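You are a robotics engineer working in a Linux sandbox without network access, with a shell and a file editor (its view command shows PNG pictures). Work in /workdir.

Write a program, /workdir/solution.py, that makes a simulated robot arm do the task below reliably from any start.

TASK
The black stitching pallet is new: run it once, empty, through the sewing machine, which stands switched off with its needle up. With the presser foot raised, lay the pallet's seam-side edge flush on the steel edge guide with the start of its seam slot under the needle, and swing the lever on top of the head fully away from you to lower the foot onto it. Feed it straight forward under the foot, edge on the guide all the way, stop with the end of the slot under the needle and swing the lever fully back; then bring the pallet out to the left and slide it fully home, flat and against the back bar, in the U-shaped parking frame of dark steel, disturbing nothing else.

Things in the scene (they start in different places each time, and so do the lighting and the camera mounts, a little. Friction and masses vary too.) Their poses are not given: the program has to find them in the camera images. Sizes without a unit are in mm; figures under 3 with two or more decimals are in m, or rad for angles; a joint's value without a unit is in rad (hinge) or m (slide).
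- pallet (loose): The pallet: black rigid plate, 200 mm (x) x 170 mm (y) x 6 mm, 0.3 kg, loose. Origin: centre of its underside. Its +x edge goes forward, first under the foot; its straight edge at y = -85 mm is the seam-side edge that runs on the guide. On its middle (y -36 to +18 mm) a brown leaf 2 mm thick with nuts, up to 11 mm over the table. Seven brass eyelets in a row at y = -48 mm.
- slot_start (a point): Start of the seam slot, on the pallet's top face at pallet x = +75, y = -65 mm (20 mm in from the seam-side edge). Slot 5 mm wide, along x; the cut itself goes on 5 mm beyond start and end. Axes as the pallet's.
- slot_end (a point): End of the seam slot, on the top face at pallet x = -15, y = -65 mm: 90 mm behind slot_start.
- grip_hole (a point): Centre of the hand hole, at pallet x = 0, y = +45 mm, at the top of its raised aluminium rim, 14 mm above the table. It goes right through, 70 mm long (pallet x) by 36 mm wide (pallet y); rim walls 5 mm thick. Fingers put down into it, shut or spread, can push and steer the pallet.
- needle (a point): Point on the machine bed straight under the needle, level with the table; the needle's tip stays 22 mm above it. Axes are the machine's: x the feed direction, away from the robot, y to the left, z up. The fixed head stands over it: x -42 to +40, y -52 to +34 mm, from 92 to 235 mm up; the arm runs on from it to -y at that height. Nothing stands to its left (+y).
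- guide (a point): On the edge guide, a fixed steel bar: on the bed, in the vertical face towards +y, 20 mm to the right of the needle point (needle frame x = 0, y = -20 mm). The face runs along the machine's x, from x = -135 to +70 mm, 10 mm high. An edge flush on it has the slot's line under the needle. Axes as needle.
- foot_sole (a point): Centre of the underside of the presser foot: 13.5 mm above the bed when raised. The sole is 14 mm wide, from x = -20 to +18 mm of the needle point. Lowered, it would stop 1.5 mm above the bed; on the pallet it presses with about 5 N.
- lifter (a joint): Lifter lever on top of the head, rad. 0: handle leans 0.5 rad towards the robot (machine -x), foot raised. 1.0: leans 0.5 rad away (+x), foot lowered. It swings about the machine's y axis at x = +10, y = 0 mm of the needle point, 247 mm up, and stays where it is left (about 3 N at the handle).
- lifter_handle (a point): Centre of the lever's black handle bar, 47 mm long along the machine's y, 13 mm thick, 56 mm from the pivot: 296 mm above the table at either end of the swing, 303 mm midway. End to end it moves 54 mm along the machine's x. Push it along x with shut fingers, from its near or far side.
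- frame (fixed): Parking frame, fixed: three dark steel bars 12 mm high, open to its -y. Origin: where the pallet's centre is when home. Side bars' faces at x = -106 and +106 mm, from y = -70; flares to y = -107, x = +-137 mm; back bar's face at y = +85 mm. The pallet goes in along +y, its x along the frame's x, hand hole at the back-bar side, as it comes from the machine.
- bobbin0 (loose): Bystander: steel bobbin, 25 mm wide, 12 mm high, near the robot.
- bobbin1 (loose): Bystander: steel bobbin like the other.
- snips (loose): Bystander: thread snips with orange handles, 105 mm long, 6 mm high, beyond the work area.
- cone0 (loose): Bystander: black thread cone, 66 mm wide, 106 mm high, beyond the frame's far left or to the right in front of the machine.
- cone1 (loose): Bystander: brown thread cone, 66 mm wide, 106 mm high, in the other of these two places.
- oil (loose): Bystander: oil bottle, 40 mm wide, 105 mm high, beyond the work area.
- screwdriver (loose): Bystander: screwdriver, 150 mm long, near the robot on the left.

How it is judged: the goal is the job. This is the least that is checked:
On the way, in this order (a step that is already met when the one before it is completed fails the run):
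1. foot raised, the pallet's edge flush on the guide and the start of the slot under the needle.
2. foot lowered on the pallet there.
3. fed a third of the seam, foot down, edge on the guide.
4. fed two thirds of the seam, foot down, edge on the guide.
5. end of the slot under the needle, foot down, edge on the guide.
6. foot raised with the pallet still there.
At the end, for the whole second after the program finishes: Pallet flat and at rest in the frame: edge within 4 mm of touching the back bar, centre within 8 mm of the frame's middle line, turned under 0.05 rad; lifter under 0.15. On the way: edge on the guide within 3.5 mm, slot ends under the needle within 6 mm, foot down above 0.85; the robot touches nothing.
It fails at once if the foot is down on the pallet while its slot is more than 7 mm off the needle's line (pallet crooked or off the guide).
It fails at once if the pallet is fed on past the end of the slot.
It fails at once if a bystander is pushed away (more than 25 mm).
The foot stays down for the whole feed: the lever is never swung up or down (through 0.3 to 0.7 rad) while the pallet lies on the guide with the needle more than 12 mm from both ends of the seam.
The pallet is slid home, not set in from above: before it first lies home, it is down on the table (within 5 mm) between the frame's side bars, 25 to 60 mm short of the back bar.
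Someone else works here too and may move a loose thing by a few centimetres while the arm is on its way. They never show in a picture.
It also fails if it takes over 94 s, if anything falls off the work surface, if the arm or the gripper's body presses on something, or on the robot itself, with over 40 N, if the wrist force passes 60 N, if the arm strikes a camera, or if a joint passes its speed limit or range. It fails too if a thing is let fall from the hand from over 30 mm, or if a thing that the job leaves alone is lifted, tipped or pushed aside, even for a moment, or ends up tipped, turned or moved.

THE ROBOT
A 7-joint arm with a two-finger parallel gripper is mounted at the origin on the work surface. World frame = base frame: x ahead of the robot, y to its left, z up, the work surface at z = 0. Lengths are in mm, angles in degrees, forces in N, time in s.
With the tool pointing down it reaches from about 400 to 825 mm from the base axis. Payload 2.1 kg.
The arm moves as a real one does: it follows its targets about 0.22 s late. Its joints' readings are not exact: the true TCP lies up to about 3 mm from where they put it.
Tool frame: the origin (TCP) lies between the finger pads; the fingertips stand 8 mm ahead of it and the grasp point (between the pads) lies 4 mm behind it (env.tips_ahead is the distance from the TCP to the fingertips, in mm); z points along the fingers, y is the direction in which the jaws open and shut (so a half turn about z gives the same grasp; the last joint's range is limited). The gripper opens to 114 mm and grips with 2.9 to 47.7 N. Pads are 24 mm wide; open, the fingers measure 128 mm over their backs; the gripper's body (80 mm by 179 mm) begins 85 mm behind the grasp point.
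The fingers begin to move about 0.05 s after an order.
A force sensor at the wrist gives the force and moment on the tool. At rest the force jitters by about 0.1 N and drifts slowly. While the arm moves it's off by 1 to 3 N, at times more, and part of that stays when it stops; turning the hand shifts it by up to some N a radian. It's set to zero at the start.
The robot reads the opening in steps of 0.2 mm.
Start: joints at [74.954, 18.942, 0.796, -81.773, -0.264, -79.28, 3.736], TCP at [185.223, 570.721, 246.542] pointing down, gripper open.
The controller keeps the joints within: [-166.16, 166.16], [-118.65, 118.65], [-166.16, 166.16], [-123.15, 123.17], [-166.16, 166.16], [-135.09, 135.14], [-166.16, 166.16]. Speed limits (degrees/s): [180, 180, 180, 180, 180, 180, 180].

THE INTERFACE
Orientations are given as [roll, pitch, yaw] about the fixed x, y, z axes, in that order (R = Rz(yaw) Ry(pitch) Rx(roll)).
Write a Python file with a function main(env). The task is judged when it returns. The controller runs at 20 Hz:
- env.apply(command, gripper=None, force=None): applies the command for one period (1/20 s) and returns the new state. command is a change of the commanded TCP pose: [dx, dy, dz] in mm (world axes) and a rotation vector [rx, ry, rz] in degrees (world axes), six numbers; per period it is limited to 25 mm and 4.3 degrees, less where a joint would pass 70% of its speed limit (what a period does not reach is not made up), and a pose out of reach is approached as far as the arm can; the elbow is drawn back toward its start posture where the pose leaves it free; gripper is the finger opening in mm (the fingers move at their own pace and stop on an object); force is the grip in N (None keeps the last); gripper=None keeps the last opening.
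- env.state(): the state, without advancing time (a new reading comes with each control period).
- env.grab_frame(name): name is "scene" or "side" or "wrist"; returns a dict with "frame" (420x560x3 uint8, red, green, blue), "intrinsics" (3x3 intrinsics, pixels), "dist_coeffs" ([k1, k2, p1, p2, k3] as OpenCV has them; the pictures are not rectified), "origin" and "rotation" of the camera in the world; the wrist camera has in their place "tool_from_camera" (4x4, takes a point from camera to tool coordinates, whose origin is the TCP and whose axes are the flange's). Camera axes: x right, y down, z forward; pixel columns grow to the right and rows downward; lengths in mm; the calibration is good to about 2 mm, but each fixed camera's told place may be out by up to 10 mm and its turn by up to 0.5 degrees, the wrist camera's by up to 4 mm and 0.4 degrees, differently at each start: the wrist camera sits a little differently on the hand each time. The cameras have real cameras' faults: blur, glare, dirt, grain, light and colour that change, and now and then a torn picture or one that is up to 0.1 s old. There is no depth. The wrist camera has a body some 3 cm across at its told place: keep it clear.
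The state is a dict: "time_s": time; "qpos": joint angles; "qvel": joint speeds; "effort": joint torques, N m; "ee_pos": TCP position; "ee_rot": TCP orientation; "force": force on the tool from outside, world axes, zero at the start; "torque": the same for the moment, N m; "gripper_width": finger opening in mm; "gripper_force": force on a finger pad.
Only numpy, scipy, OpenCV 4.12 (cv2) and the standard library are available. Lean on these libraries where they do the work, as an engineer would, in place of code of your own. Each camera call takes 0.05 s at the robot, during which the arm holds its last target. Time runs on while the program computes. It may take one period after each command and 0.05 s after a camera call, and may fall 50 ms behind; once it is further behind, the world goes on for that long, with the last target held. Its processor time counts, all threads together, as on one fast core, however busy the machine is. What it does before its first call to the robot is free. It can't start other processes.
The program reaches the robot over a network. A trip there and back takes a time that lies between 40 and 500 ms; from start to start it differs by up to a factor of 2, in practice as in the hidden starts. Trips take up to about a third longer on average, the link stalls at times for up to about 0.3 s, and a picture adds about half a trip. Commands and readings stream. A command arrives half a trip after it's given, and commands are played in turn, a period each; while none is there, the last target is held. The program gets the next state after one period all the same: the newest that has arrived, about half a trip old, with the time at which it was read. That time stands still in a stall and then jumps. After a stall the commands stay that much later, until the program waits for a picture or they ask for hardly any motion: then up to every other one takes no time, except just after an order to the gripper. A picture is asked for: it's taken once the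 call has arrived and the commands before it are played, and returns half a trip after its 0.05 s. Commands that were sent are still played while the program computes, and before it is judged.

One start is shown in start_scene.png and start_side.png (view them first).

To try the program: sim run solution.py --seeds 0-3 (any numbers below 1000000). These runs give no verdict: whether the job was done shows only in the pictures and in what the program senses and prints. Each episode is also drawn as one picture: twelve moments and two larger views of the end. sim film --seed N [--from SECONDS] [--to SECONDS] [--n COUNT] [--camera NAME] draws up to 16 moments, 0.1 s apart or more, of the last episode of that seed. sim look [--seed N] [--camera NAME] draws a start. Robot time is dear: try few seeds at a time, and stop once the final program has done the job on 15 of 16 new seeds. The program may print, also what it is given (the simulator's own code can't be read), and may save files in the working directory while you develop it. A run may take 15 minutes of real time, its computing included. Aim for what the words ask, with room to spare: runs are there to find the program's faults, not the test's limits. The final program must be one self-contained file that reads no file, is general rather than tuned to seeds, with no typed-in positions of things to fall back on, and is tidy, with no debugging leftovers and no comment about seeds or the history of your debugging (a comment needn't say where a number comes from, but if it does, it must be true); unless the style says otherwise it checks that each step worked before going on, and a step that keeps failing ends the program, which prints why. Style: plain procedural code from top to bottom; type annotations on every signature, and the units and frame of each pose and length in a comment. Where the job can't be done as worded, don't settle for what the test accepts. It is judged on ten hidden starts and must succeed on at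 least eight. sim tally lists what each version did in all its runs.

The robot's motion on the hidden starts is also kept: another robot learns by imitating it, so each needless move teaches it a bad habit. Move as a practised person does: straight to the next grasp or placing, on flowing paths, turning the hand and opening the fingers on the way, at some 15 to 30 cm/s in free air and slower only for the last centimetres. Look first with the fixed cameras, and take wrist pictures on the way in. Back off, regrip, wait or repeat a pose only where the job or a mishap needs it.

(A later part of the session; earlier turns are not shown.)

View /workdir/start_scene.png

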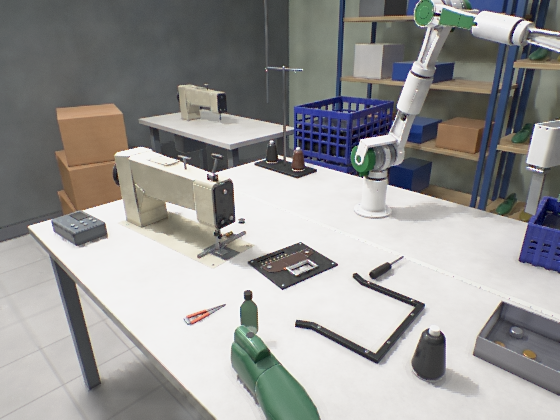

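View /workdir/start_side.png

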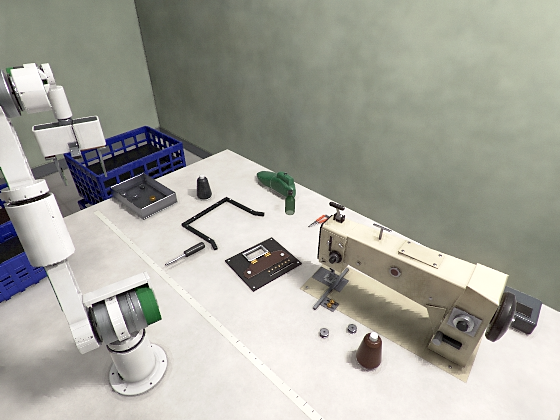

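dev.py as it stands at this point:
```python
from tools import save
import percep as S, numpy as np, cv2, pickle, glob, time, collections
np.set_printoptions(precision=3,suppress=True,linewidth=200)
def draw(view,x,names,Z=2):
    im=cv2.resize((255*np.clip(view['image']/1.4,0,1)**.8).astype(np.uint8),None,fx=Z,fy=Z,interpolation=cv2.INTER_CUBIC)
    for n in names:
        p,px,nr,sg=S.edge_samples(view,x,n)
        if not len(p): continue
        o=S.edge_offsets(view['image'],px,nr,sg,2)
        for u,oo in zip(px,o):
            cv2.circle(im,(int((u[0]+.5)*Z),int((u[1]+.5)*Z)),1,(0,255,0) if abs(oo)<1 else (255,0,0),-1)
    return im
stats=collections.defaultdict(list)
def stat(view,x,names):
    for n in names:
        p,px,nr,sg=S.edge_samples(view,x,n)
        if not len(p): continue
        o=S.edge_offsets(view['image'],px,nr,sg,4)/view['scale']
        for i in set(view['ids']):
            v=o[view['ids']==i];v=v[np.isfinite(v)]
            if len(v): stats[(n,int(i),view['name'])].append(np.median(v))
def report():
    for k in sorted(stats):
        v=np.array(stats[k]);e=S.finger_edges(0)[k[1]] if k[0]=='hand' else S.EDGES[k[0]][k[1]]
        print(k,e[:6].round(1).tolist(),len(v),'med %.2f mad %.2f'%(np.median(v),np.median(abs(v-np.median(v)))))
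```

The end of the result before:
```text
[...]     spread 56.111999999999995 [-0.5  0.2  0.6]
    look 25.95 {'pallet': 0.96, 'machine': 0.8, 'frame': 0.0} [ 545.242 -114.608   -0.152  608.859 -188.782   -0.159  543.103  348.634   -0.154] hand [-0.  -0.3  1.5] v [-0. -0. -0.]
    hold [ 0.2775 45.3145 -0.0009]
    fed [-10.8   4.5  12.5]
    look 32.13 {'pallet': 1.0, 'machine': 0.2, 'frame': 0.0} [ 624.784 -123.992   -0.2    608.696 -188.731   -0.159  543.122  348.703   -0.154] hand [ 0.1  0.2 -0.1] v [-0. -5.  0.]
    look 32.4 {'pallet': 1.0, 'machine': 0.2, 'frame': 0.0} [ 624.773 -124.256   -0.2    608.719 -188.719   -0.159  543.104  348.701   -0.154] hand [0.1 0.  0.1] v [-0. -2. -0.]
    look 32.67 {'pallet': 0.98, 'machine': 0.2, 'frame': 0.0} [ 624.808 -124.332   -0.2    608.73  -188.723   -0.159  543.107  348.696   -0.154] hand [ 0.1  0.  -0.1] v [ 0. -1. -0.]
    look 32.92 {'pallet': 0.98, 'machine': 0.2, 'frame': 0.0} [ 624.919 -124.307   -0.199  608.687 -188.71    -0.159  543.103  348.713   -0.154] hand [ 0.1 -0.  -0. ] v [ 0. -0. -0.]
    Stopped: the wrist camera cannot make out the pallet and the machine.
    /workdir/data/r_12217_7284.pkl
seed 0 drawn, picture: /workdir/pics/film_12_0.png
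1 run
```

```bash
cd /workdir; cat > showlog.py <<'E'
import pickle,sys,numpy as np
np.set_printoptions(suppress=True,linewidth=200,precision=2,floatmode='fixed')
d=pickle.load(open(sys.argv[1],'rb'));a,b=float(sys.argv[2]),float(sys.argv[3]);k=int(sys.argv[4]) if len(sys.argv)>4 else 2
for c,g,s in d['log'][::k]:
    if a<=s['time_s']<=b: print('%.2f'%s['time_s'],c,s['ee_pos']-c,(s['ee_rot']+[90,0,0])%360-[270,0,0]-[0,360*(s['ee_rot'][1]<0),0],s['force'],s['torque'],'%.1f %.1f'%(s['gripper_width'],s['gripper_force']))
E
python3 showlog.py data/r_12217_7284.pkl 5.3 11; echo; python3 showlog.py data/r_12217_7284.pkl 18.2 19.2;echo;  python3 showlog.py data/r_12217_7284.pkl 21.2 23.2; echo; python3 showlog.py data/r_12217_7284.pkl 25.5 30.5
```

View /workdir/pics/film_12_0.png

```text
5.37 [514.79  89.63  46.57] [-0.57 -0.29 14.50] [ 0.05  0.26 98.13] [-1.00  0.10 -0.09] [0.01 0.05 0.00] 40.1 0.0
5.47 [515.53  88.99  35.38] [-0.92  0.81 20.92] [-0.02  0.11 98.29] [-1.22  0.06  0.24] [ 0.01  0.04 -0.01] 40.1 0.0
5.57 [515.65  88.88  24.87] [-0.56  0.91 24.28] [-0.05  0.04 98.38] [-1.28 -0.33  0.50] [0.00 0.05 0.00] 40.1 0.0
5.67 [515.65  88.88  17.57] [-0.27  0.57 22.09] [-0.02  0.02 98.41] [-0.33  0.07  0.54] [0.00 0.02 0.00] 40.1 0.0
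5.77 [515.65  88.88  13.69] [-0.24  0.25 16.29] [ 0.02  0.01 98.42] [-0.66 -0.19 -0.13] [ 0.02  0.04 -0.00] 40.1 0.0
5.87 [515.65  88.88  13.00] [-0.26  0.08  9.12] [ 0.05  0.00 98.42] [-0.71 -0.30 -0.05] [ 0.01  0.04 -0.01] 40.1 0.0
5.97 [515.65  88.88  13.00] [-0.23  0.00  4.07] [ 0.04  0.00 98.41] [-0.57 -0.17  0.31] [ 0.00  0.04 -0.00] 40.1 0.0
6.07 [515.65  88.88  13.00] [-0.09  0.02  1.70] [ 0.02 -0.01 98.41] [-0.93  0.37  0.05] [0.01 0.04 0.00] 40.1 0.0
6.17 [515.65  88.88  13.00] [0.01 0.12 0.75] [-0.00 -0.03 98.41] [-1.18  0.23 -0.02] [ 0.01  0.04 -0.00] 40.1 0.0
6.27 [515.65  88.88  13.00] [0.03 0.21 0.36] [-0.01 -0.04 98.41] [-0.96 -0.08 -0.22] [0.01 0.03 0.00] 43.8 0.0
6.37 [515.65  88.88  13.00] [0.30 0.17 0.21] [-0.06 -0.03 98.42] [-1.55  0.01  0.44] [ 0.00 -0.06  0.02] 55.8 0.8
6.58 [516.19  87.73  13.00] [-0.17  1.32  0.18] [-0.04 -0.02 98.41] [-0.91  0.32  1.39] [0.04 0.03 0.00] 56.1 15.0
6.68 [518.82  82.08  13.00] [-2.79  6.98  0.18] [-0.03 -0.01 98.41] [-0.93  0.19  1.45] [0.04 0.01 0.00] 56.1 15.0
6.78 [523.55  71.61  13.00] [-7.54 17.43  0.15] [-0.02 -0.00 98.40] [-1.50  0.39  4.38] [ 0.02 -0.02  0.05] 56.1 15.1
6.88 [529.07  58.81  13.00] [-12.10  29.13   0.11] [ 0.04 -0.24 97.75] [-2.69  4.32  7.72] [0.87 0.06 0.10] 56.1 15.1
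6.98 [534.35  45.74  13.00] [-13.55  36.11   0.11] [ 0.02 -0.32 96.40] [-2.34  4.25  7.25] [0.82 0.08 0.04] 56.1 15.1
7.08 [539.36  32.37  13.00] [-13.57  38.78   0.09] [ 0.01 -0.31 94.59] [-1.79  3.98  7.08] [0.77 0.07 0.03] 56.1 15.1
7.18 [544.01  18.64  13.00] [-12.98  40.22   0.09] [ 0.01 -0.31 92.58] [-2.18  4.31  7.29] [0.77 0.05 0.03] 56.1 15.1
7.28 [548.20   4.47  13.00] [-11.99  41.40   0.08] [ 0.01 -0.31 90.55] [-1.47  3.69  6.57] [0.75 0.01 0.02] 56.1 15.1
7.38 [551.77 -10.23  13.00] [-10.61  42.62   0.07] [ 0.01 -0.31 88.56] [-1.48  3.89  7.02] [ 0.73 -0.02  0.02] 56.1 15.1
7.48 [554.45 -25.55  13.00] [-8.75 44.03  0.06] [ 0.01 -0.31 86.67] [-1.25  4.30  6.67] [ 0.74 -0.03  0.01] 56.1 15.1
7.58 [555.72 -39.77  13.00] [-5.99 43.83  0.06] [ 0.00 -0.32 84.92] [-0.32  3.90  6.22] [ 0.74 -0.06  0.01] 56.1 15.1
7.68 [555.66 -50.68  13.00] [-2.74 39.91  0.04] [-0.01 -0.32 83.34] [-1.62  3.73  6.84] [ 0.72 -0.05 -0.01] 56.1 15.1
7.78 [554.99 -57.92  13.00] [-0.10 32.87  0.04] [-0.02 -0.30 82.15] [-0.15  4.22  6.23] [ 0.72 -0.05 -0.01] 56.1 15.1
7.88 [554.41 -61.65  13.00] [ 1.21 24.56  0.04] [-0.03 -0.29 81.35] [-0.24  3.78  7.07] [ 0.70 -0.06  0.00] 56.1 15.1
7.98 [553.92 -64.71  13.00] [ 1.59 18.46  0.04] [-0.04 -0.28 80.90] [-0.56  3.17  6.09] [ 0.68 -0.04 -0.00] 56.1 15.1
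8.08 [553.42 -67.76  13.00] [ 1.52 14.71  0.04] [-0.04 -0.27 80.64] [0.19 3.73 6.02] [ 0.68 -0.05 -0.00] 56.1 15.1
8.18 [552.97 -70.51  13.00] [ 1.63 13.07  0.02] [-0.03 -0.28 80.50] [-0.13  4.19  7.86] [ 0.82 -0.07 -0.00] 56.1 15.2
8.28 [552.90 -70.98  13.00] [ 1.67 11.29 -0.02] [ 0.00 -0.35 80.39] [-0.32  5.33 10.52] [ 1.04 -0.15  0.00] 56.1 15.2
8.38 [552.90 -70.98  13.00] [ 1.73  9.34 -0.04] [ 0.02 -0.38 80.28] [-0.67  5.77 12.70] [ 1.15 -0.19  0.00] 56.1 15.3
8.48 [552.90 -70.98  13.00] [ 1.80  8.16 -0.03] [ 0.02 -0.37 80.21] [-0.46  5.45 11.76] [ 1.08 -0.19 -0.00] 56.1 15.2
8.58 [552.90 -70.98  13.00] [ 1.86  7.31 -0.02] [ 0.02 -0.35 80.16] [-0.54  5.44 10.53] [ 1.01 -0.19 -0.01] 56.1 15.2
8.68 [552.90 -70.98  13.00] [ 1.93  6.57 -0.01] [ 0.02 -0.32 80.15] [-0.79  4.64  9.57] [ 0.90 -0.18 -0.02] 56.1 15.2
8.78 [552.90 -70.98  13.00] [ 2.00  6.01 -0.01] [ 0.03 -0.29 80.13] [-0.57  4.50  8.84] [ 0.82 -0.19 -0.02] 56.1 15.2
8.88 [552.90 -70.98  13.00] [2.07 5.64 0.01] [ 0.03 -0.28 80.12] [-0.87  4.32  8.67] [ 0.82 -0.19 -0.02] 56.1 15.2
8.98 [552.90 -70.98  13.00] [ 2.06  5.63 -0.00] [ 0.03 -0.28 80.12] [-1.04  4.34  9.02] [ 0.82 -0.19 -0.02] 56.1 15.2
9.08 [552.90 -70.98  13.00] [2.07 5.62 0.00] [ 0.03 -0.28 80.12] [-1.07  4.45  8.90] [ 0.82 -0.18 -0.02] 56.1 15.2
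9.18 [552.90 -70.98  13.00] [2.07 5.63 0.01] [ 0.03 -0.28 80.12] [-1.05  4.39  8.96] [ 0.82 -0.18 -0.02] 56.1 15.2
9.28 [552.90 -70.98  13.00] [2.07 5.61 0.00] [ 0.03 -0.28 80.12] [-0.90  4.42  8.93] [ 0.83 -0.19 -0.02] 56.1 15.2
9.38 [552.90 -70.98  13.00] [ 2.07  5.64 -0.00] [ 0.03 -0.28 80.12] [-0.80  4.57  8.77] [ 0.82 -0.19 -0.02] 56.1 15.2
9.48 [552.90 -70.98  13.00] [2.06 5.62 0.00] [ 0.03 -0.28 80.12] [-0.85  4.40  8.90] [ 0.82 -0.19 -0.01] 56.1 15.2
9.58 [552.90 -70.98  13.00] [2.07 5.63 0.00] [ 0.03 -0.28 80.12] [-0.95  4.35  8.89] [ 0.82 -0.18 -0.02] 56.1 15.2
9.68 [552.90 -70.98  13.00] [2.07 5.63 0.01] [ 0.03 -0.28 80.12] [-0.87  4.38  8.84] [ 0.82 -0.18 -0.02] 56.1 15.2
9.78 [552.90 -70.98  13.00] [2.07 5.64 0.00] [ 0.03 -0.28 80.12] [-0.96  4.33  8.82] [ 0.82 -0.19 -0.02] 56.1 15.2
9.88 [552.90 -70.98  13.00] [2.07 5.63 0.01] [ 0.03 -0.28 80.12] [-0.89  4.26  8.75] [ 0.82 -0.18 -0.02] 56.1 15.2
9.98 [552.90 -70.98  13.00] [2.07 5.63 0.00] [ 0.03 -0.28 80.12] [-0.91  4.44  8.84] [ 0.82 -0.18 -0.02] 56.1 15.2
10.08 [552.90 -70.98  13.00] [2.07 5.62 0.01] [ 0.03 -0.28 80.11] [-0.89  4.50  8.85] [ 0.81 -0.18 -0.02] 56.1 15.2
10.18 [552.90 -70.98  13.00] [2.08 5.65 0.01] [ 0.03 -0.28 80.12] [-0.89  4.33  8.76] [ 0.82 -0.18 -0.02] 56.1 15.2
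10.28 [552.71 -72.16  13.00] [ 2.26  6.83 -0.00] [ 0.03 -0.28 80.12] [-0.75  4.54  8.90] [ 0.82 -0.17 -0.02] 56.1 15.2
10.38 [552.71 -72.16  13.00] [2.26 6.81 0.00] [ 0.03 -0.29 80.11] [-1.06  4.50  8.98] [ 0.85 -0.18 -0.02] 56.1 15.2
10.48 [552.71 -72.16  13.00] [2.26 6.80 0.00] [ 0.03 -0.33 80.12] [-0.79  5.01  9.09] [ 0.94 -0.19 -0.03] 56.1 15.2
10.58 [552.71 -72.16  13.00] [2.32 6.03 0.00] [ 0.01 -0.29 80.11] [-0.53  4.30  8.84] [ 0.85 -0.14 -0.03] 56.1 15.2
10.68 [552.71 -72.16  13.00] [2.33 6.01 0.01] [ 0.01 -0.30 80.11] [-0.47  4.66  8.96] [ 0.87 -0.14 -0.03] 56.1 15.2
10.78 [552.71 -72.16  13.00] [2.32 6.01 0.00] [ 0.01 -0.31 80.11] [-0.62  4.42  8.98] [ 0.88 -0.14 -0.03] 56.1 15.2
10.88 [552.71 -72.16  13.00] [2.33 6.02 0.01] [ 0.01 -0.31 80.12] [-0.63  4.63  9.15] [ 0.87 -0.14 -0.03] 56.1 15.2
10.98 [552.71 -72.16  13.00] [2.34 6.02 0.01] [ 0.01 -0.31 80.12] [-0.44  4.61  8.98] [ 0.88 -0.13 -0.03] 56.1 15.2

18.28 [552.13 -75.71  13.00] [2.85 7.28 0.01] [-0.03 -0.39 80.12] [0.10 5.50 8.66] [ 1.06 -0.09 -0.07] 56.1 15.2
18.38 [552.13 -75.71  13.00] [2.85 7.28 0.01] [-0.03 -0.39 80.12] [0.10 5.77 8.77] [ 1.06 -0.08 -0.07] 56.1 15.2
18.48 [552.13 -75.71  13.00] [2.85 7.28 0.01] [-0.03 -0.39 80.12] [-0.16  5.40  8.77] [ 1.06 -0.06 -0.06] 56.1 15.2
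18.58 [552.13 -75.71  13.00] [2.85 7.28 0.01] [-0.03 -0.39 80.12] [-0.07  5.36  8.91] [ 1.07 -0.07 -0.06] 56.1 15.2
18.68 [552.13 -75.71  13.00] [ 1.83  4.41 -1.11] [-0.03 -0.13 80.71] [-0.53  0.52 -0.76] [0.04 0.01 0.04] 52.6 0.1
18.78 [552.13 -75.71  14.76] [ 1.06  3.05 -3.07] [-0.01 -0.10 80.62] [0.19 0.91 0.19] [ 0.15 -0.12  0.02] 40.7 0.4
18.88 [552.17 -75.72  22.58] [  0.96   2.88 -10.98] [-0.02 -0.11 80.61] [1.96 1.65 0.45] [ 0.33 -0.35  0.06] 27.6 0.9
18.98 [552.38 -75.75  36.78] [ -0.70   3.01 -23.92] [ 0.16 -0.14 80.54] [ 1.58  2.17 -1.15] [ 0.48 -0.39  0.05] 14.0 1.2
19.08 [552.99 -75.84  57.33] [ -3.50   3.15 -38.86] [ 0.42 -0.15 80.45] [ 0.41  3.01 -2.79] [ 0.65 -0.25  0.02] 2.5 1.5
19.18 [554.35 -76.03  83.74] [ -6.73  -1.12 -52.56] [ 0.66  0.16 80.12] [-1.40 -0.22  0.15] [-0.00  0.03 -0.00] 0.5 0.0

21.22 [ 574.59 -167.90  295.00] [-3.67  0.79 -0.15] [ 0.01 -0.02 80.70] [-0.20  0.13  0.18] [0.01 0.02 0.00] 0.5 0.0
21.32 [ 583.11 -169.21  295.00] [-12.18   2.05   0.06] [ 0.09 -0.02 80.72] [-0.68  0.56 -0.27] [ 0.02  0.03 -0.00] 0.5 0.0
21.42 [ 591.92 -170.56  295.00] [-18.91   3.02   0.30] [ 0.27 -0.02 80.69] [-0.34  0.71  0.38] [0.01 0.01 0.00] 0.5 0.0
21.52 [ 600.72 -171.91  295.00] [-20.91   3.34   0.26] [ 0.17 -0.02 80.69] [-0.77  0.11 -0.10] [ 0.02  0.02 -0.00] 0.5 0.0
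21.62 [ 609.53 -173.26  295.00] [-24.66   3.74   0.24] [ 0.57 -0.01 80.65] [-6.41  1.97  2.85] [0.28 1.14 0.00] 0.5 2.7
21.72 [ 618.33 -174.61  295.00] [-23.09   2.95   0.42] [ 0.21  0.03 80.65] [-3.89  0.74  2.16] [0.12 0.71 0.01] 0.5 1.8
21.82 [ 627.06 -175.95  295.00] [-22.25   2.96   0.25] [ 0.09  0.03 80.65] [-2.61  0.86  1.69] [0.08 0.60 0.00] 0.5 1.5
21.92 [ 633.20 -176.89  295.00] [-19.19   2.60   0.10] [ 0.04  0.02 80.66] [-3.04  0.65  2.31] [ 0.03  0.54 -0.00] 0.5 1.3
22.02 [ 635.59 -177.26  295.00] [-13.64   1.71  -0.42] [ 0.11  0.02 80.65] [-3.34  0.48 -0.00] [ 0.03  0.66 -0.00] 0.5 1.6
22.12 [ 635.59 -177.26  295.00] [-7.79  0.83 -1.54] [ 0.26  0.00 80.32] [-3.76 -0.07 -1.84] [ 0.03  0.80 -0.00] 0.5 1.8
22.22 [ 635.59 -177.26  295.00] [-3.97  0.55 -1.70] [ 0.26 -0.03 80.30] [-4.20  0.49 -1.71] [ 0.09  0.84 -0.00] 0.5 1.9
22.32 [ 635.59 -177.26  295.00] [-1.94  0.52 -1.17] [ 0.19 -0.04 80.44] [-4.31  1.07 -1.60] [0.13 0.86 0.00] 0.5 2.0
22.42 [ 635.59 -177.26  295.00] [-0.97  0.48 -0.64] [ 0.12 -0.04 80.53] [-4.53  0.94 -1.82] [ 0.15  0.89 -0.00] 0.5 2.0
22.52 [ 635.59 -177.26  295.00] [-0.87  0.46 -0.48] [ 0.14 -0.04 80.58] [-5.10  1.34 -1.98] [ 0.18  1.00 -0.01] 0.5 2.3
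22.62 [ 636.78 -177.45  295.00] [-2.05  0.64 -0.48] [ 0.15 -0.04 80.61] [-5.46  1.24 -2.10] [ 0.23  1.10 -0.00] 0.5 2.6
22.72 [ 636.78 -177.45  295.00] [-2.03  0.63 -0.48] [ 0.21 -0.04 80.63] [-6.13  1.34 -1.97] [ 0.26  1.24 -0.01] 0.5 2.9
22.82 [ 637.96 -177.64  295.00] [-3.20  0.81 -0.47] [ 0.27 -0.05 80.65] [-6.55  1.89 -2.08] [ 0.30  1.37 -0.00] 0.5 3.2
22.92 [ 637.96 -177.64  295.00] [-3.18  0.81 -0.49] [ 0.36 -0.05 80.65] [-7.64  1.92 -1.38] [ 0.35  1.56 -0.00] 0.5 3.7
23.02 [ 636.61 -173.70  294.96] [-1.81 -3.16 -0.44] [ 0.44 -0.05 80.64] [-8.41  2.09 -0.93] [ 0.39  1.70 -0.01] 0.5 4.1
23.12 [ 632.41 -164.00  294.51] [  2.41 -12.83   0.01] [ 0.46 -0.01 80.60] [-8.64  1.72 -1.19] [ 0.32  1.78 -0.00] 0.5 4.2

25.53 [552.16 -69.84  13.00] [ 0.08 -0.01  1.14] [-0.00 -0.01 81.22] [-0.50  0.11  0.20] [0.01 0.02 0.00] 40.1 0.0
25.63 [552.16 -69.84  13.00] [ 0.14 -0.02  0.56] [-0.02 -0.01 81.22] [-0.42  0.01  0.19] [ 0.01  0.02 -0.00] 40.2 0.0
25.73 [552.16 -69.84  13.00] [ 0.13 -0.00  0.30] [-0.02 -0.01 81.22] [-0.48  0.11  0.48] [0.01 0.02 0.00] 49.4 0.0
25.83 [552.16 -69.84  13.00] [ 0.23 -0.01  0.22] [-0.04 -0.01 81.22] [ 0.06 -0.01  0.82] [ 0.02  0.05 -0.01] 56.1 15.0
26.05 [555.91 -70.47  13.00] [-3.53  0.62  0.20] [-0.05 -0.01 81.22] [0.16 0.19 2.08] [0.03 0.07 0.01] 56.1 15.0
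26.15 [562.59 -71.61  13.00] [-10.22   1.75   0.15] [-0.01  0.01 81.23] [-0.48 -0.01  5.43] [ 0.02  0.01 -0.02] 56.1 15.1
26.25 [569.28 -72.74  13.00] [-16.86   2.89  -0.03] [ 0.36  0.03 81.24] [-5.88  1.09  9.35] [0.15 0.57 0.00] 56.1 15.2
26.35 [575.97 -73.87  13.00] [-22.48   4.44  -0.40] [ 0.89  0.00 81.05] [-10.31   2.74  13.26] [ 0.54  1.55 -0.16] 56.1 15.3
26.45 [582.65 -75.00  13.00] [-26.03   5.90  -0.67] [ 1.26 -0.07 80.73] [-12.98   4.89  15.96] [ 0.97  2.16 -0.34] 55.9 15.3
26.55 [589.34 -76.13  13.00] [-26.17   6.51  -0.69] [ 1.23 -0.11 80.60] [-11.83   4.95  14.60] [ 0.94  2.11 -0.43] 55.9 15.3
26.65 [596.03 -77.26  13.00] [-26.11   6.81  -0.71] [ 1.21 -0.14 80.53] [-11.66   5.13  14.54] [ 0.92  2.07 -0.43] 55.9 15.3
26.75 [602.71 -78.40  13.00] [-26.00   6.99  -0.72] [ 1.19 -0.15 80.48] [-11.41   4.24  13.99] [ 0.91  2.04 -0.46] 55.9 15.2
26.85 [609.40 -79.53  13.00] [-25.95   7.09  -0.73] [ 1.19 -0.15 80.45] [-12.35   4.77  13.81] [ 0.91  2.05 -0.45] 55.9 15.2
26.92 [616.09 -80.66  13.00] [-28.14   7.55  -0.74] [ 1.19 -0.16 80.43] [-11.33   5.09  13.57] [ 0.93  2.04 -0.46] 55.9 15.2
26.92 [622.77 -81.79  13.00] [-34.83   8.68  -0.74] [ 1.19 -0.16 80.43] [-11.33   5.09  13.57] [ 0.93  2.04 -0.46] 55.9 15.2
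27.15 [629.46 -82.92  13.00] [-26.97   7.62  -0.78] [ 1.16 -0.16 80.39] [-10.65   4.43  13.35] [ 0.92  2.02 -0.44] 55.9 15.2
27.25 [636.07 -84.04  13.00] [-30.76   8.27  -0.78] [ 1.17 -0.16 80.36] [-10.92   4.57  12.88] [ 0.92  1.99 -0.46] 55.9 15.2
27.35 [640.22 -84.74  13.00] [-31.48   8.41  -0.80] [ 1.17 -0.16 80.31] [-10.98   4.81  12.52] [ 0.90  1.97 -0.48] 55.9 15.2
27.45 [640.99 -84.87  13.00] [-27.08   7.66  -0.80] [ 1.16 -0.16 80.27] [-10.79   4.59  13.09] [ 0.90  1.97 -0.50] 55.9 15.2
27.55 [640.99 -84.87  13.00] [-21.04   6.60  -0.81] [ 1.16 -0.15 80.24] [-10.79   4.88  12.24] [ 0.88  1.96 -0.49] 55.9 15.2
27.65 [640.99 -84.87  13.00] [-15.32   5.58  -0.83] [ 1.13 -0.15 80.21] [-10.68   4.26  12.29] [ 0.87  1.94 -0.50] 55.9 15.2
27.75 [640.99 -84.87  13.00] [-11.60   4.93  -0.84] [ 1.12 -0.15 80.17] [-10.54   4.22  12.45] [ 0.86  1.94 -0.51] 55.9 15.2
27.85 [640.99 -84.87  13.00] [-9.84  4.62 -0.84] [ 1.12 -0.15 80.15] [-10.81   4.36  12.22] [ 0.85  1.94 -0.51] 55.9 15.2
27.95 [640.99 -84.87  13.00] [-9.10  4.49 -0.85] [ 1.12 -0.15 80.14] [-10.49   4.18  12.28] [ 0.85  1.93 -0.52] 55.9 15.2
28.05 [640.99 -84.87  13.00] [-8.80  4.44 -0.85] [ 1.13 -0.15 80.14] [-10.64   4.34  12.22] [ 0.85  1.92 -0.52] 55.9 15.2
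28.15 [640.99 -84.87  13.00] [-8.69  4.42 -0.85] [ 1.13 -0.15 80.14] [-10.40   4.30  11.76] [ 0.85  1.91 -0.51] 55.9 15.2
28.25 [640.99 -84.87  13.00] [-8.68  4.41 -0.85] [ 1.13 -0.15 80.14] [-10.60   4.35  11.96] [ 0.85  1.92 -0.52] 55.9 15.2
28.35 [640.99 -84.87  13.00] [-8.67  4.41 -0.85] [ 1.13 -0.15 80.14] [-10.78   4.28  12.03] [ 0.85  1.92 -0.52] 55.9 15.2
28.45 [640.99 -84.87  13.00] [-8.67  4.42 -0.85] [ 1.13 -0.15 80.14] [-10.80   4.53  12.14] [ 0.85  1.92 -0.52] 55.9 15.2
28.55 [640.99 -84.87  13.00] [-8.67  4.43 -0.85] [ 1.13 -0.15 80.14] [-10.61   4.52  12.02] [ 0.85  1.92 -0.52] 55.9 15.2
28.65 [640.99 -84.87  13.00] [-8.67  4.41 -0.85] [ 1.13 -0.15 80.14] [-10.59   4.23  12.21] [ 0.85  1.92 -0.52] 55.9 15.2
28.75 [640.99 -84.87  13.00] [-8.67  4.42 -0.85] [ 1.14 -0.15 80.14] [-10.91   4.40  12.09] [ 0.85  1.93 -0.52] 55.9 15.2
28.85 [640.99 -84.87  13.00] [-8.67  4.43 -0.85] [ 1.14 -0.15 80.14] [-10.62   4.48  12.24] [ 0.85  1.93 -0.52] 55.9 15.2
28.95 [640.99 -84.87  13.00] [-8.67  4.42 -0.85] [ 1.14 -0.15 80.14] [-10.71   4.49  12.23] [ 0.85  1.93 -0.52] 55.9 15.2
29.05 [640.99 -84.87  13.00] [-8.67  4.42 -0.84] [ 1.14 -0.15 80.14] [-11.05   4.61  12.37] [ 0.85  1.92 -0.52] 55.9 15.2
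29.15 [640.99 -84.87  13.00] [-8.68  4.42 -0.85] [ 1.14 -0.15 80.14] [-10.76   4.42  12.32] [ 0.85  1.93 -0.52] 55.9 15.2
29.25 [640.99 -84.87  13.00] [-8.67  4.42 -0.86] [ 1.14 -0.15 80.14] [-11.09   4.67  12.42] [ 0.84  1.93 -0.52] 55.9 15.2
29.35 [640.99 -84.87  13.00] [-8.68  4.42 -0.86] [ 1.14 -0.15 80.14] [-10.76   4.59  12.71] [ 0.85  1.93 -0.52] 55.9 15.2
29.45 [640.99 -84.87  13.00] [-8.67  4.41 -0.85] [ 1.14 -0.15 80.14] [-11.05   4.62  12.45] [ 0.85  1.94 -0.53] 55.9 15.2
29.55 [640.99 -84.87  13.00] [-8.66  4.42 -0.85] [ 1.14 -0.15 80.14] [-10.92   4.49  12.42] [ 0.85  1.93 -0.52] 55.9 15.2
29.65 [640.99 -84.87  13.00] [-6.61  3.38 -1.34] [ 0.80 -0.04 81.35] [-4.14  1.98  2.36] [0.48 0.82 0.10] 54.1 2.7
29.75 [640.99 -84.87  14.77] [-3.25  2.39 -3.60] [ 0.36 -0.02 80.81] [-0.85  1.74  0.21] [ 0.25  0.12 -0.04] 42.9 0.5
29.85 [641.04 -84.89  22.67] [ -2.31   1.93 -11.21] [ 0.28 -0.03 80.81] [-0.63  1.80 -0.36] [ 0.26  0.12 -0.03] 29.7 0.5
29.95 [641.34 -84.95  37.03] [ -1.86   1.56 -24.70] [ 0.26 -0.04 80.79] [-0.98  1.80 -0.46] [ 0.31  0.13 -0.03] 16.2 0.6
30.05 [642.20 -85.14  57.78] [ -3.21   1.54 -41.75] [ 0.43 -0.04 80.77] [-0.45  1.63 -1.67] [ 0.31  0.05 -0.02] 3.7 0.6
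30.15 [644.09 -85.56  84.38] [ -3.73   0.10 -56.21] [ 0.26  0.08 80.81] [-1.06  0.06 -0.07] [ 0.01  0.01 -0.01] 0.5 0.0
30.15 [647.00 -86.20 112.05] [ -6.64   0.74 -83.88] [ 0.26  0.08 80.81] [-1.06  0.06 -0.07] [ 0.01  0.01 -0.01] 0.5 0.0
30.35 [650.87 -87.06 139.59] [ -7.06  -2.71 -73.43] [-0.11  0.13 80.49] [-0.01 -0.07 -0.23] [-0.03  0.01  0.00] 0.5 0.0
30.45 [655.72 -88.12 166.97] [-10.02  -1.13 -89.66] [-0.35  0.07 80.51] [-0.35  0.09 -0.55] [0.02 0.00 0.00] 0.5 0.0
```

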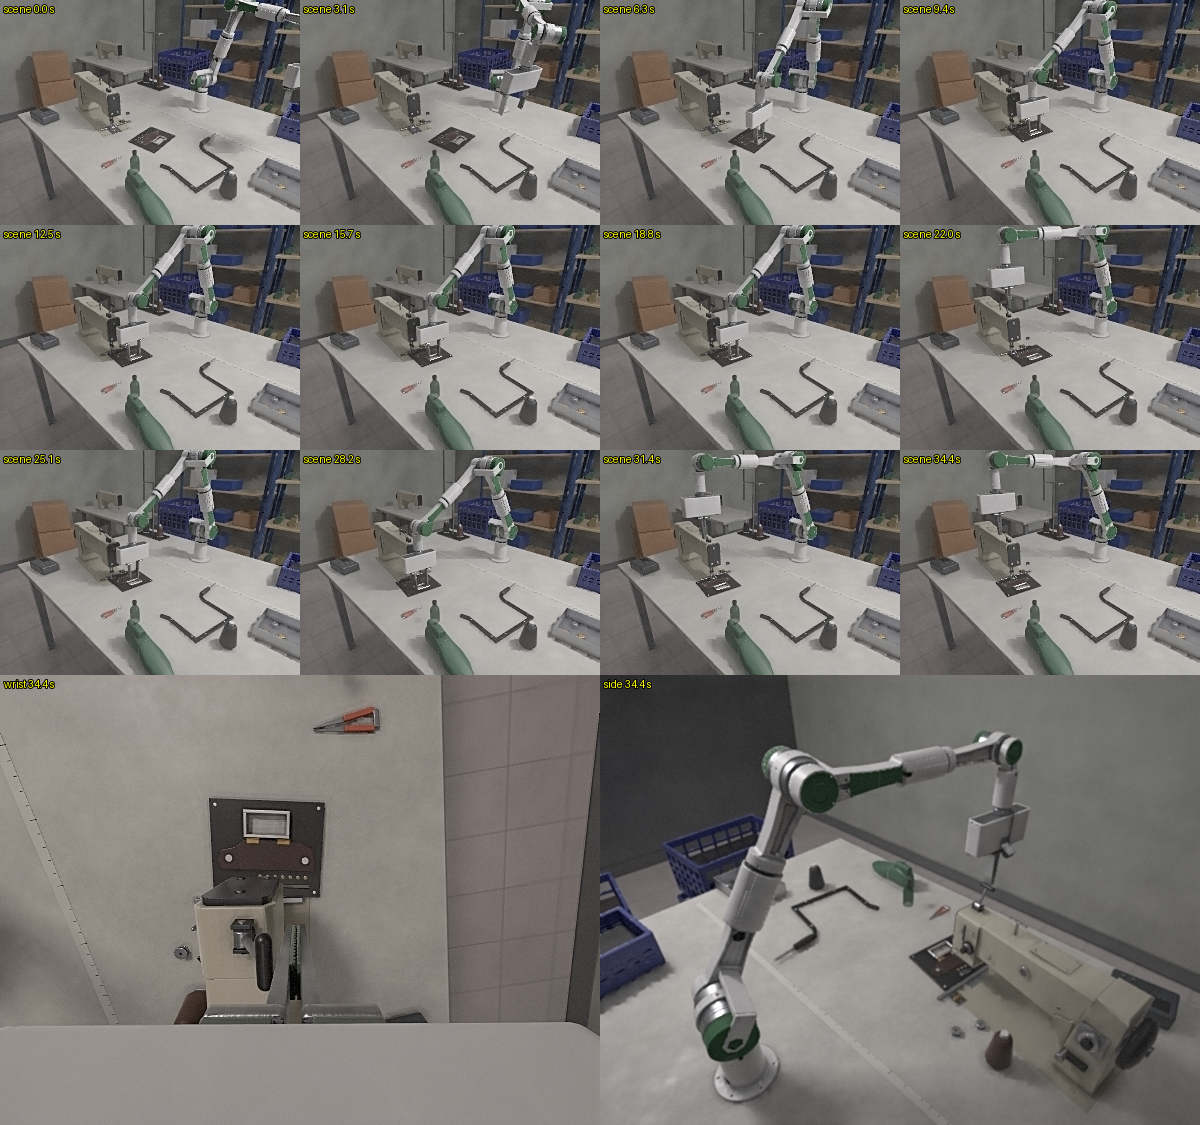

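```bash
cd /workdir; cat > exp1.py <<'E'

def main(env):
    state = env.state()
    robot = {"env": env, "states": [state], "speed": 0.0, "opening": None, "grip": 5.0,
             "target": np.array([*START_TCP, np.radians(state["ee_rot"][2] - 90), 0.0])}
    survey(robot); approach_pallet(robot); take_pallet(robot)
    base=robot["target"].copy()
    def rep(tag):
        s=robot["states"][-1]; print(tag, round(s["time_s"],1), (s["ee_pos"]-robot["target"][:3]).round(2), felt_force(robot).round(1), s["torque"].round(2), s["gripper_width"].__round__(1))
    for grip,dz,op in ((5,0,70),(10,0,70),(25,0,70),(25,3,70),(15,0,70),(15,3,70),(15,0,54.5)):
        robot["grip"]=grip; robot["opening"]=op
        for d in ([0,-40,dz],[40,-40,dz],[0,0,dz]):
            travel(robot,[base+np.r_[d,0,0]],100)
            for i in range(11): command(robot,robot["target"])
            rep((grip,dz,op,d))
E
cat percep.py motion.py exp1.py wrap.py > devrun.py; sim run devrun.py --seeds 2
```

```text
seed 2: ran (33.8 s, 1.12 s of it while the program computed)
  peaks (forces smoothed over 0.04 s; joint_speed as a share of its limit): {'wrist_N': 7.06, 'joint_speed': 0.2}; upsets: ['pallet was moved 19 mm at 4.3 s']
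  printed:
    survey {'pallet': np.float64(0.9666666666666667), 'machine': np.float64(1.0), 'frame': np.float64(0.96875)} {'hand': np.float64(0.8490566037735849)} [ 484.891   25.745   -0.023  611.176 -177.054   -0.09   562.664  352.933    0.144] [ 0.02 -0.35 -0.74]
    look 4.41 {'pallet': 0.97, 'machine': 0.88, 'frame': 0.2} [ 502.065   12.643   -0.025  612.949 -183.22    -0.091  563.873  347.343    0.145] hand [-1.6 12.9  6.1] v [  15. -123.  -58.]
    look 5.47 {'pallet': 0.91, 'machine': 0.0, 'frame': 0.1} [ 503.193    8.379   -0.023  613.646 -186.1     -0.091  564.576  344.192    0.146] hand [ 1.5  0.6 14.1] v [ -15.   -5. -121.]
    spread 55.94499999999999 [-0.  -0.2  0.2]
    look 6.88 {'pallet': 0.96, 'machine': 0.0, 'frame': 0.1} [ 503.042    8.985   -0.022  613.801 -186.737   -0.091  564.672  343.519    0.147] hand [-0.1  0.1  1.4] v [-0. -0. -0.]
    hold [ 0.4031 44.457  -0.0037]
    (5, 0, 70, [0, -40, 0]) 8.0 [ 2.25  4.75 -0.59] [0.2 2.7 5.8] [ 0.56 -0.    0.  ] 55.8
    (5, 0, 70, [40, -40, 0]) 9.2 [-0.38 -0.24 -0.27] [-0.1 -0.1 -2. ] [-0.01  0.12 -0.01] 55.8
    (5, 0, 70, [0, 0, 0]) 10.5 [0.09 0.13 0.02] [ 0.2 -0.2 -2.3] [-0.01  0.04  0.04] 55.8
    (10, 0, 70, [0, -40, 0]) 11.7 [-0.09 -0.31  0.03] [-0.1  0.1 -2. ] [ 0.07  0.1  -0.03] 55.9
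    (10, 0, 70, [40, -40, 0]) 12.8 [-0.25 -0.59 -0.01] [-0.1 -0.2 -2. ] [ 0.    0.1  -0.01] 55.9
    (10, 0, 70, [0, 0, 0]) 14.2 [0.22 0.37 0.01] [ 0.4 -0.  -2.1] [0.02 0.03 0.02] 55.9
    (25, 0, 70, [0, -40, 0]) 15.3 [-0.14 -0.15  0.02] [-0.3  0.4 -2.1] [ 0.07  0.11 -0.03] 56.1
    (25, 0, 70, [40, -40, 0]) 16.5 [-0.24 -0.89  0.  ] [ 0.2 -0.1 -2.5] [0.03 0.08 0.  ] 56.1
    (25, 0, 70, [0, 0, 0]) 17.8 [ 0.24  0.74 -0.02] [ 0.3 -0.  -2.2] [0.03 0.03 0.03] 56.1
    (25, 3, 70, [0, -40, 3]) 19.0 [ 0.7   0.11 -0.03] [ 0.1  0.3 -3. ] [ 0.12 -0.01  0.  ] 56.1
    (25, 3, 70, [40, -40, 3]) 20.1 [-0.18 -1.04 -0.02] [ 0.1  0.  -3. ] [0.13 0.01 0.  ] 56.1
    (25, 3, 70, [0, 0, 3]) 21.5 [ 0.45  0.66 -0.05] [-0.   0.2 -2.8] [ 0.12  0.01 -0.  ] 56.1
    (15, 0, 70, [0, -40, 0]) 22.6 [-0.27  0.3   0.46] [-0.3 -0.2 -1.1] [-0.09  0.27 -0.05] 55.9
    (15, 0, 70, [40, -40, 0]) 23.8 [-0.25 -0.13 -0.04] [-0.4 -0.1 -1.4] [-0.06  0.2  -0.03] 55.9
    (15, 0, 70, [0, 0, 0]) 25.1 [ 0.3   0.93 -0.02] [ 0.5 -0.2 -1.5] [-0.08  0.05  0.06] 55.9
    (15, 3, 70, [0, -40, 3]) 26.3 [ 0.52  0.08 -0.13] [-0.1 -0.1 -2.7] [ 0.12  0.01 -0.01] 55.9
    (15, 3, 70, [40, -40, 3]) 27.4 [-0.31 -0.97  0.  ] [-0.5 -0.1 -2.1] [ 0.    0.11 -0.01] 55.9
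    (15, 3, 70, [0, 0, 3]) 28.8 [ 0.36  0.79 -0.01] [ 0.5 -0.1 -1.8] [ 0.05  0.04 -0.  ] 55.9
    (15, 0, 54.5, [0, -40, 0]) 29.9 [0.51 0.35 0.34] [0.  0.9 0.6] [ 0.23 -0.04  0.  ] 54.4
    (15, 0, 54.5, [40, -40, 0]) 31.1 [-0.38 -0.22  0.  ] [-0.9 -0.5 -0.2] [-0.07  0.18 -0.03] 54.4
    (15, 0, 54.5, [0, 0, 0]) 32.4 [0.43 0.54 0.05] [ 0.7  0.3 -0.3] [ 0.04 -0.13  0.  ] 54.4
    /workdir/data/r_12397_7378.pkl
seed 2 drawn, picture: /workdir/pics/film_13_2.png
1 run
```

```bash
cd /workdir; cat > t2.py <<'E'
from dev import *
import sys
d=pickle.load(open(sys.argv[1],'rb'));P=d['pics']
V=[S.make_view(n,f,s) for n,f,s,i in P[:3]]
b,sh=S.fit_fixed(S.first_belief(),V[:2]);b,_=S.fit_view(b,V[2],b['x'],['hand'],(10,5,3,2))
ims=[]
for n,f,s,i in P[3:]:
    o=d['log'][i-2][2];tw=np.r_[(s['ee_pos']-o['ee_pos'])/(s['time_s']-o['time_s']),0,0,0]
    w=S.make_view(n,f,s)
    if s['ee_pos'][1]<-60 and b['x'][1]>-60: b['x'][:3]=[544,-115,-.16]
    if s['time_s']>30: b['x'][:3]=[624,-124,-.18]
    b,sh=S.fit_wrist(b,w,tw,True);ims.append(draw(w,b['x'],S.EDGES)[:680,200:920])
ims=[ims[i] for i in (0,1,2,4,5,6,7,8)]+[ims[0]]
save('o.png',np.vstack([np.hstack(ims[i:i+3]) for i in (0,3,6)]))
E
python3 t2.py data/r_12217_7284.pkl
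```

View /workdir/pics/o.png

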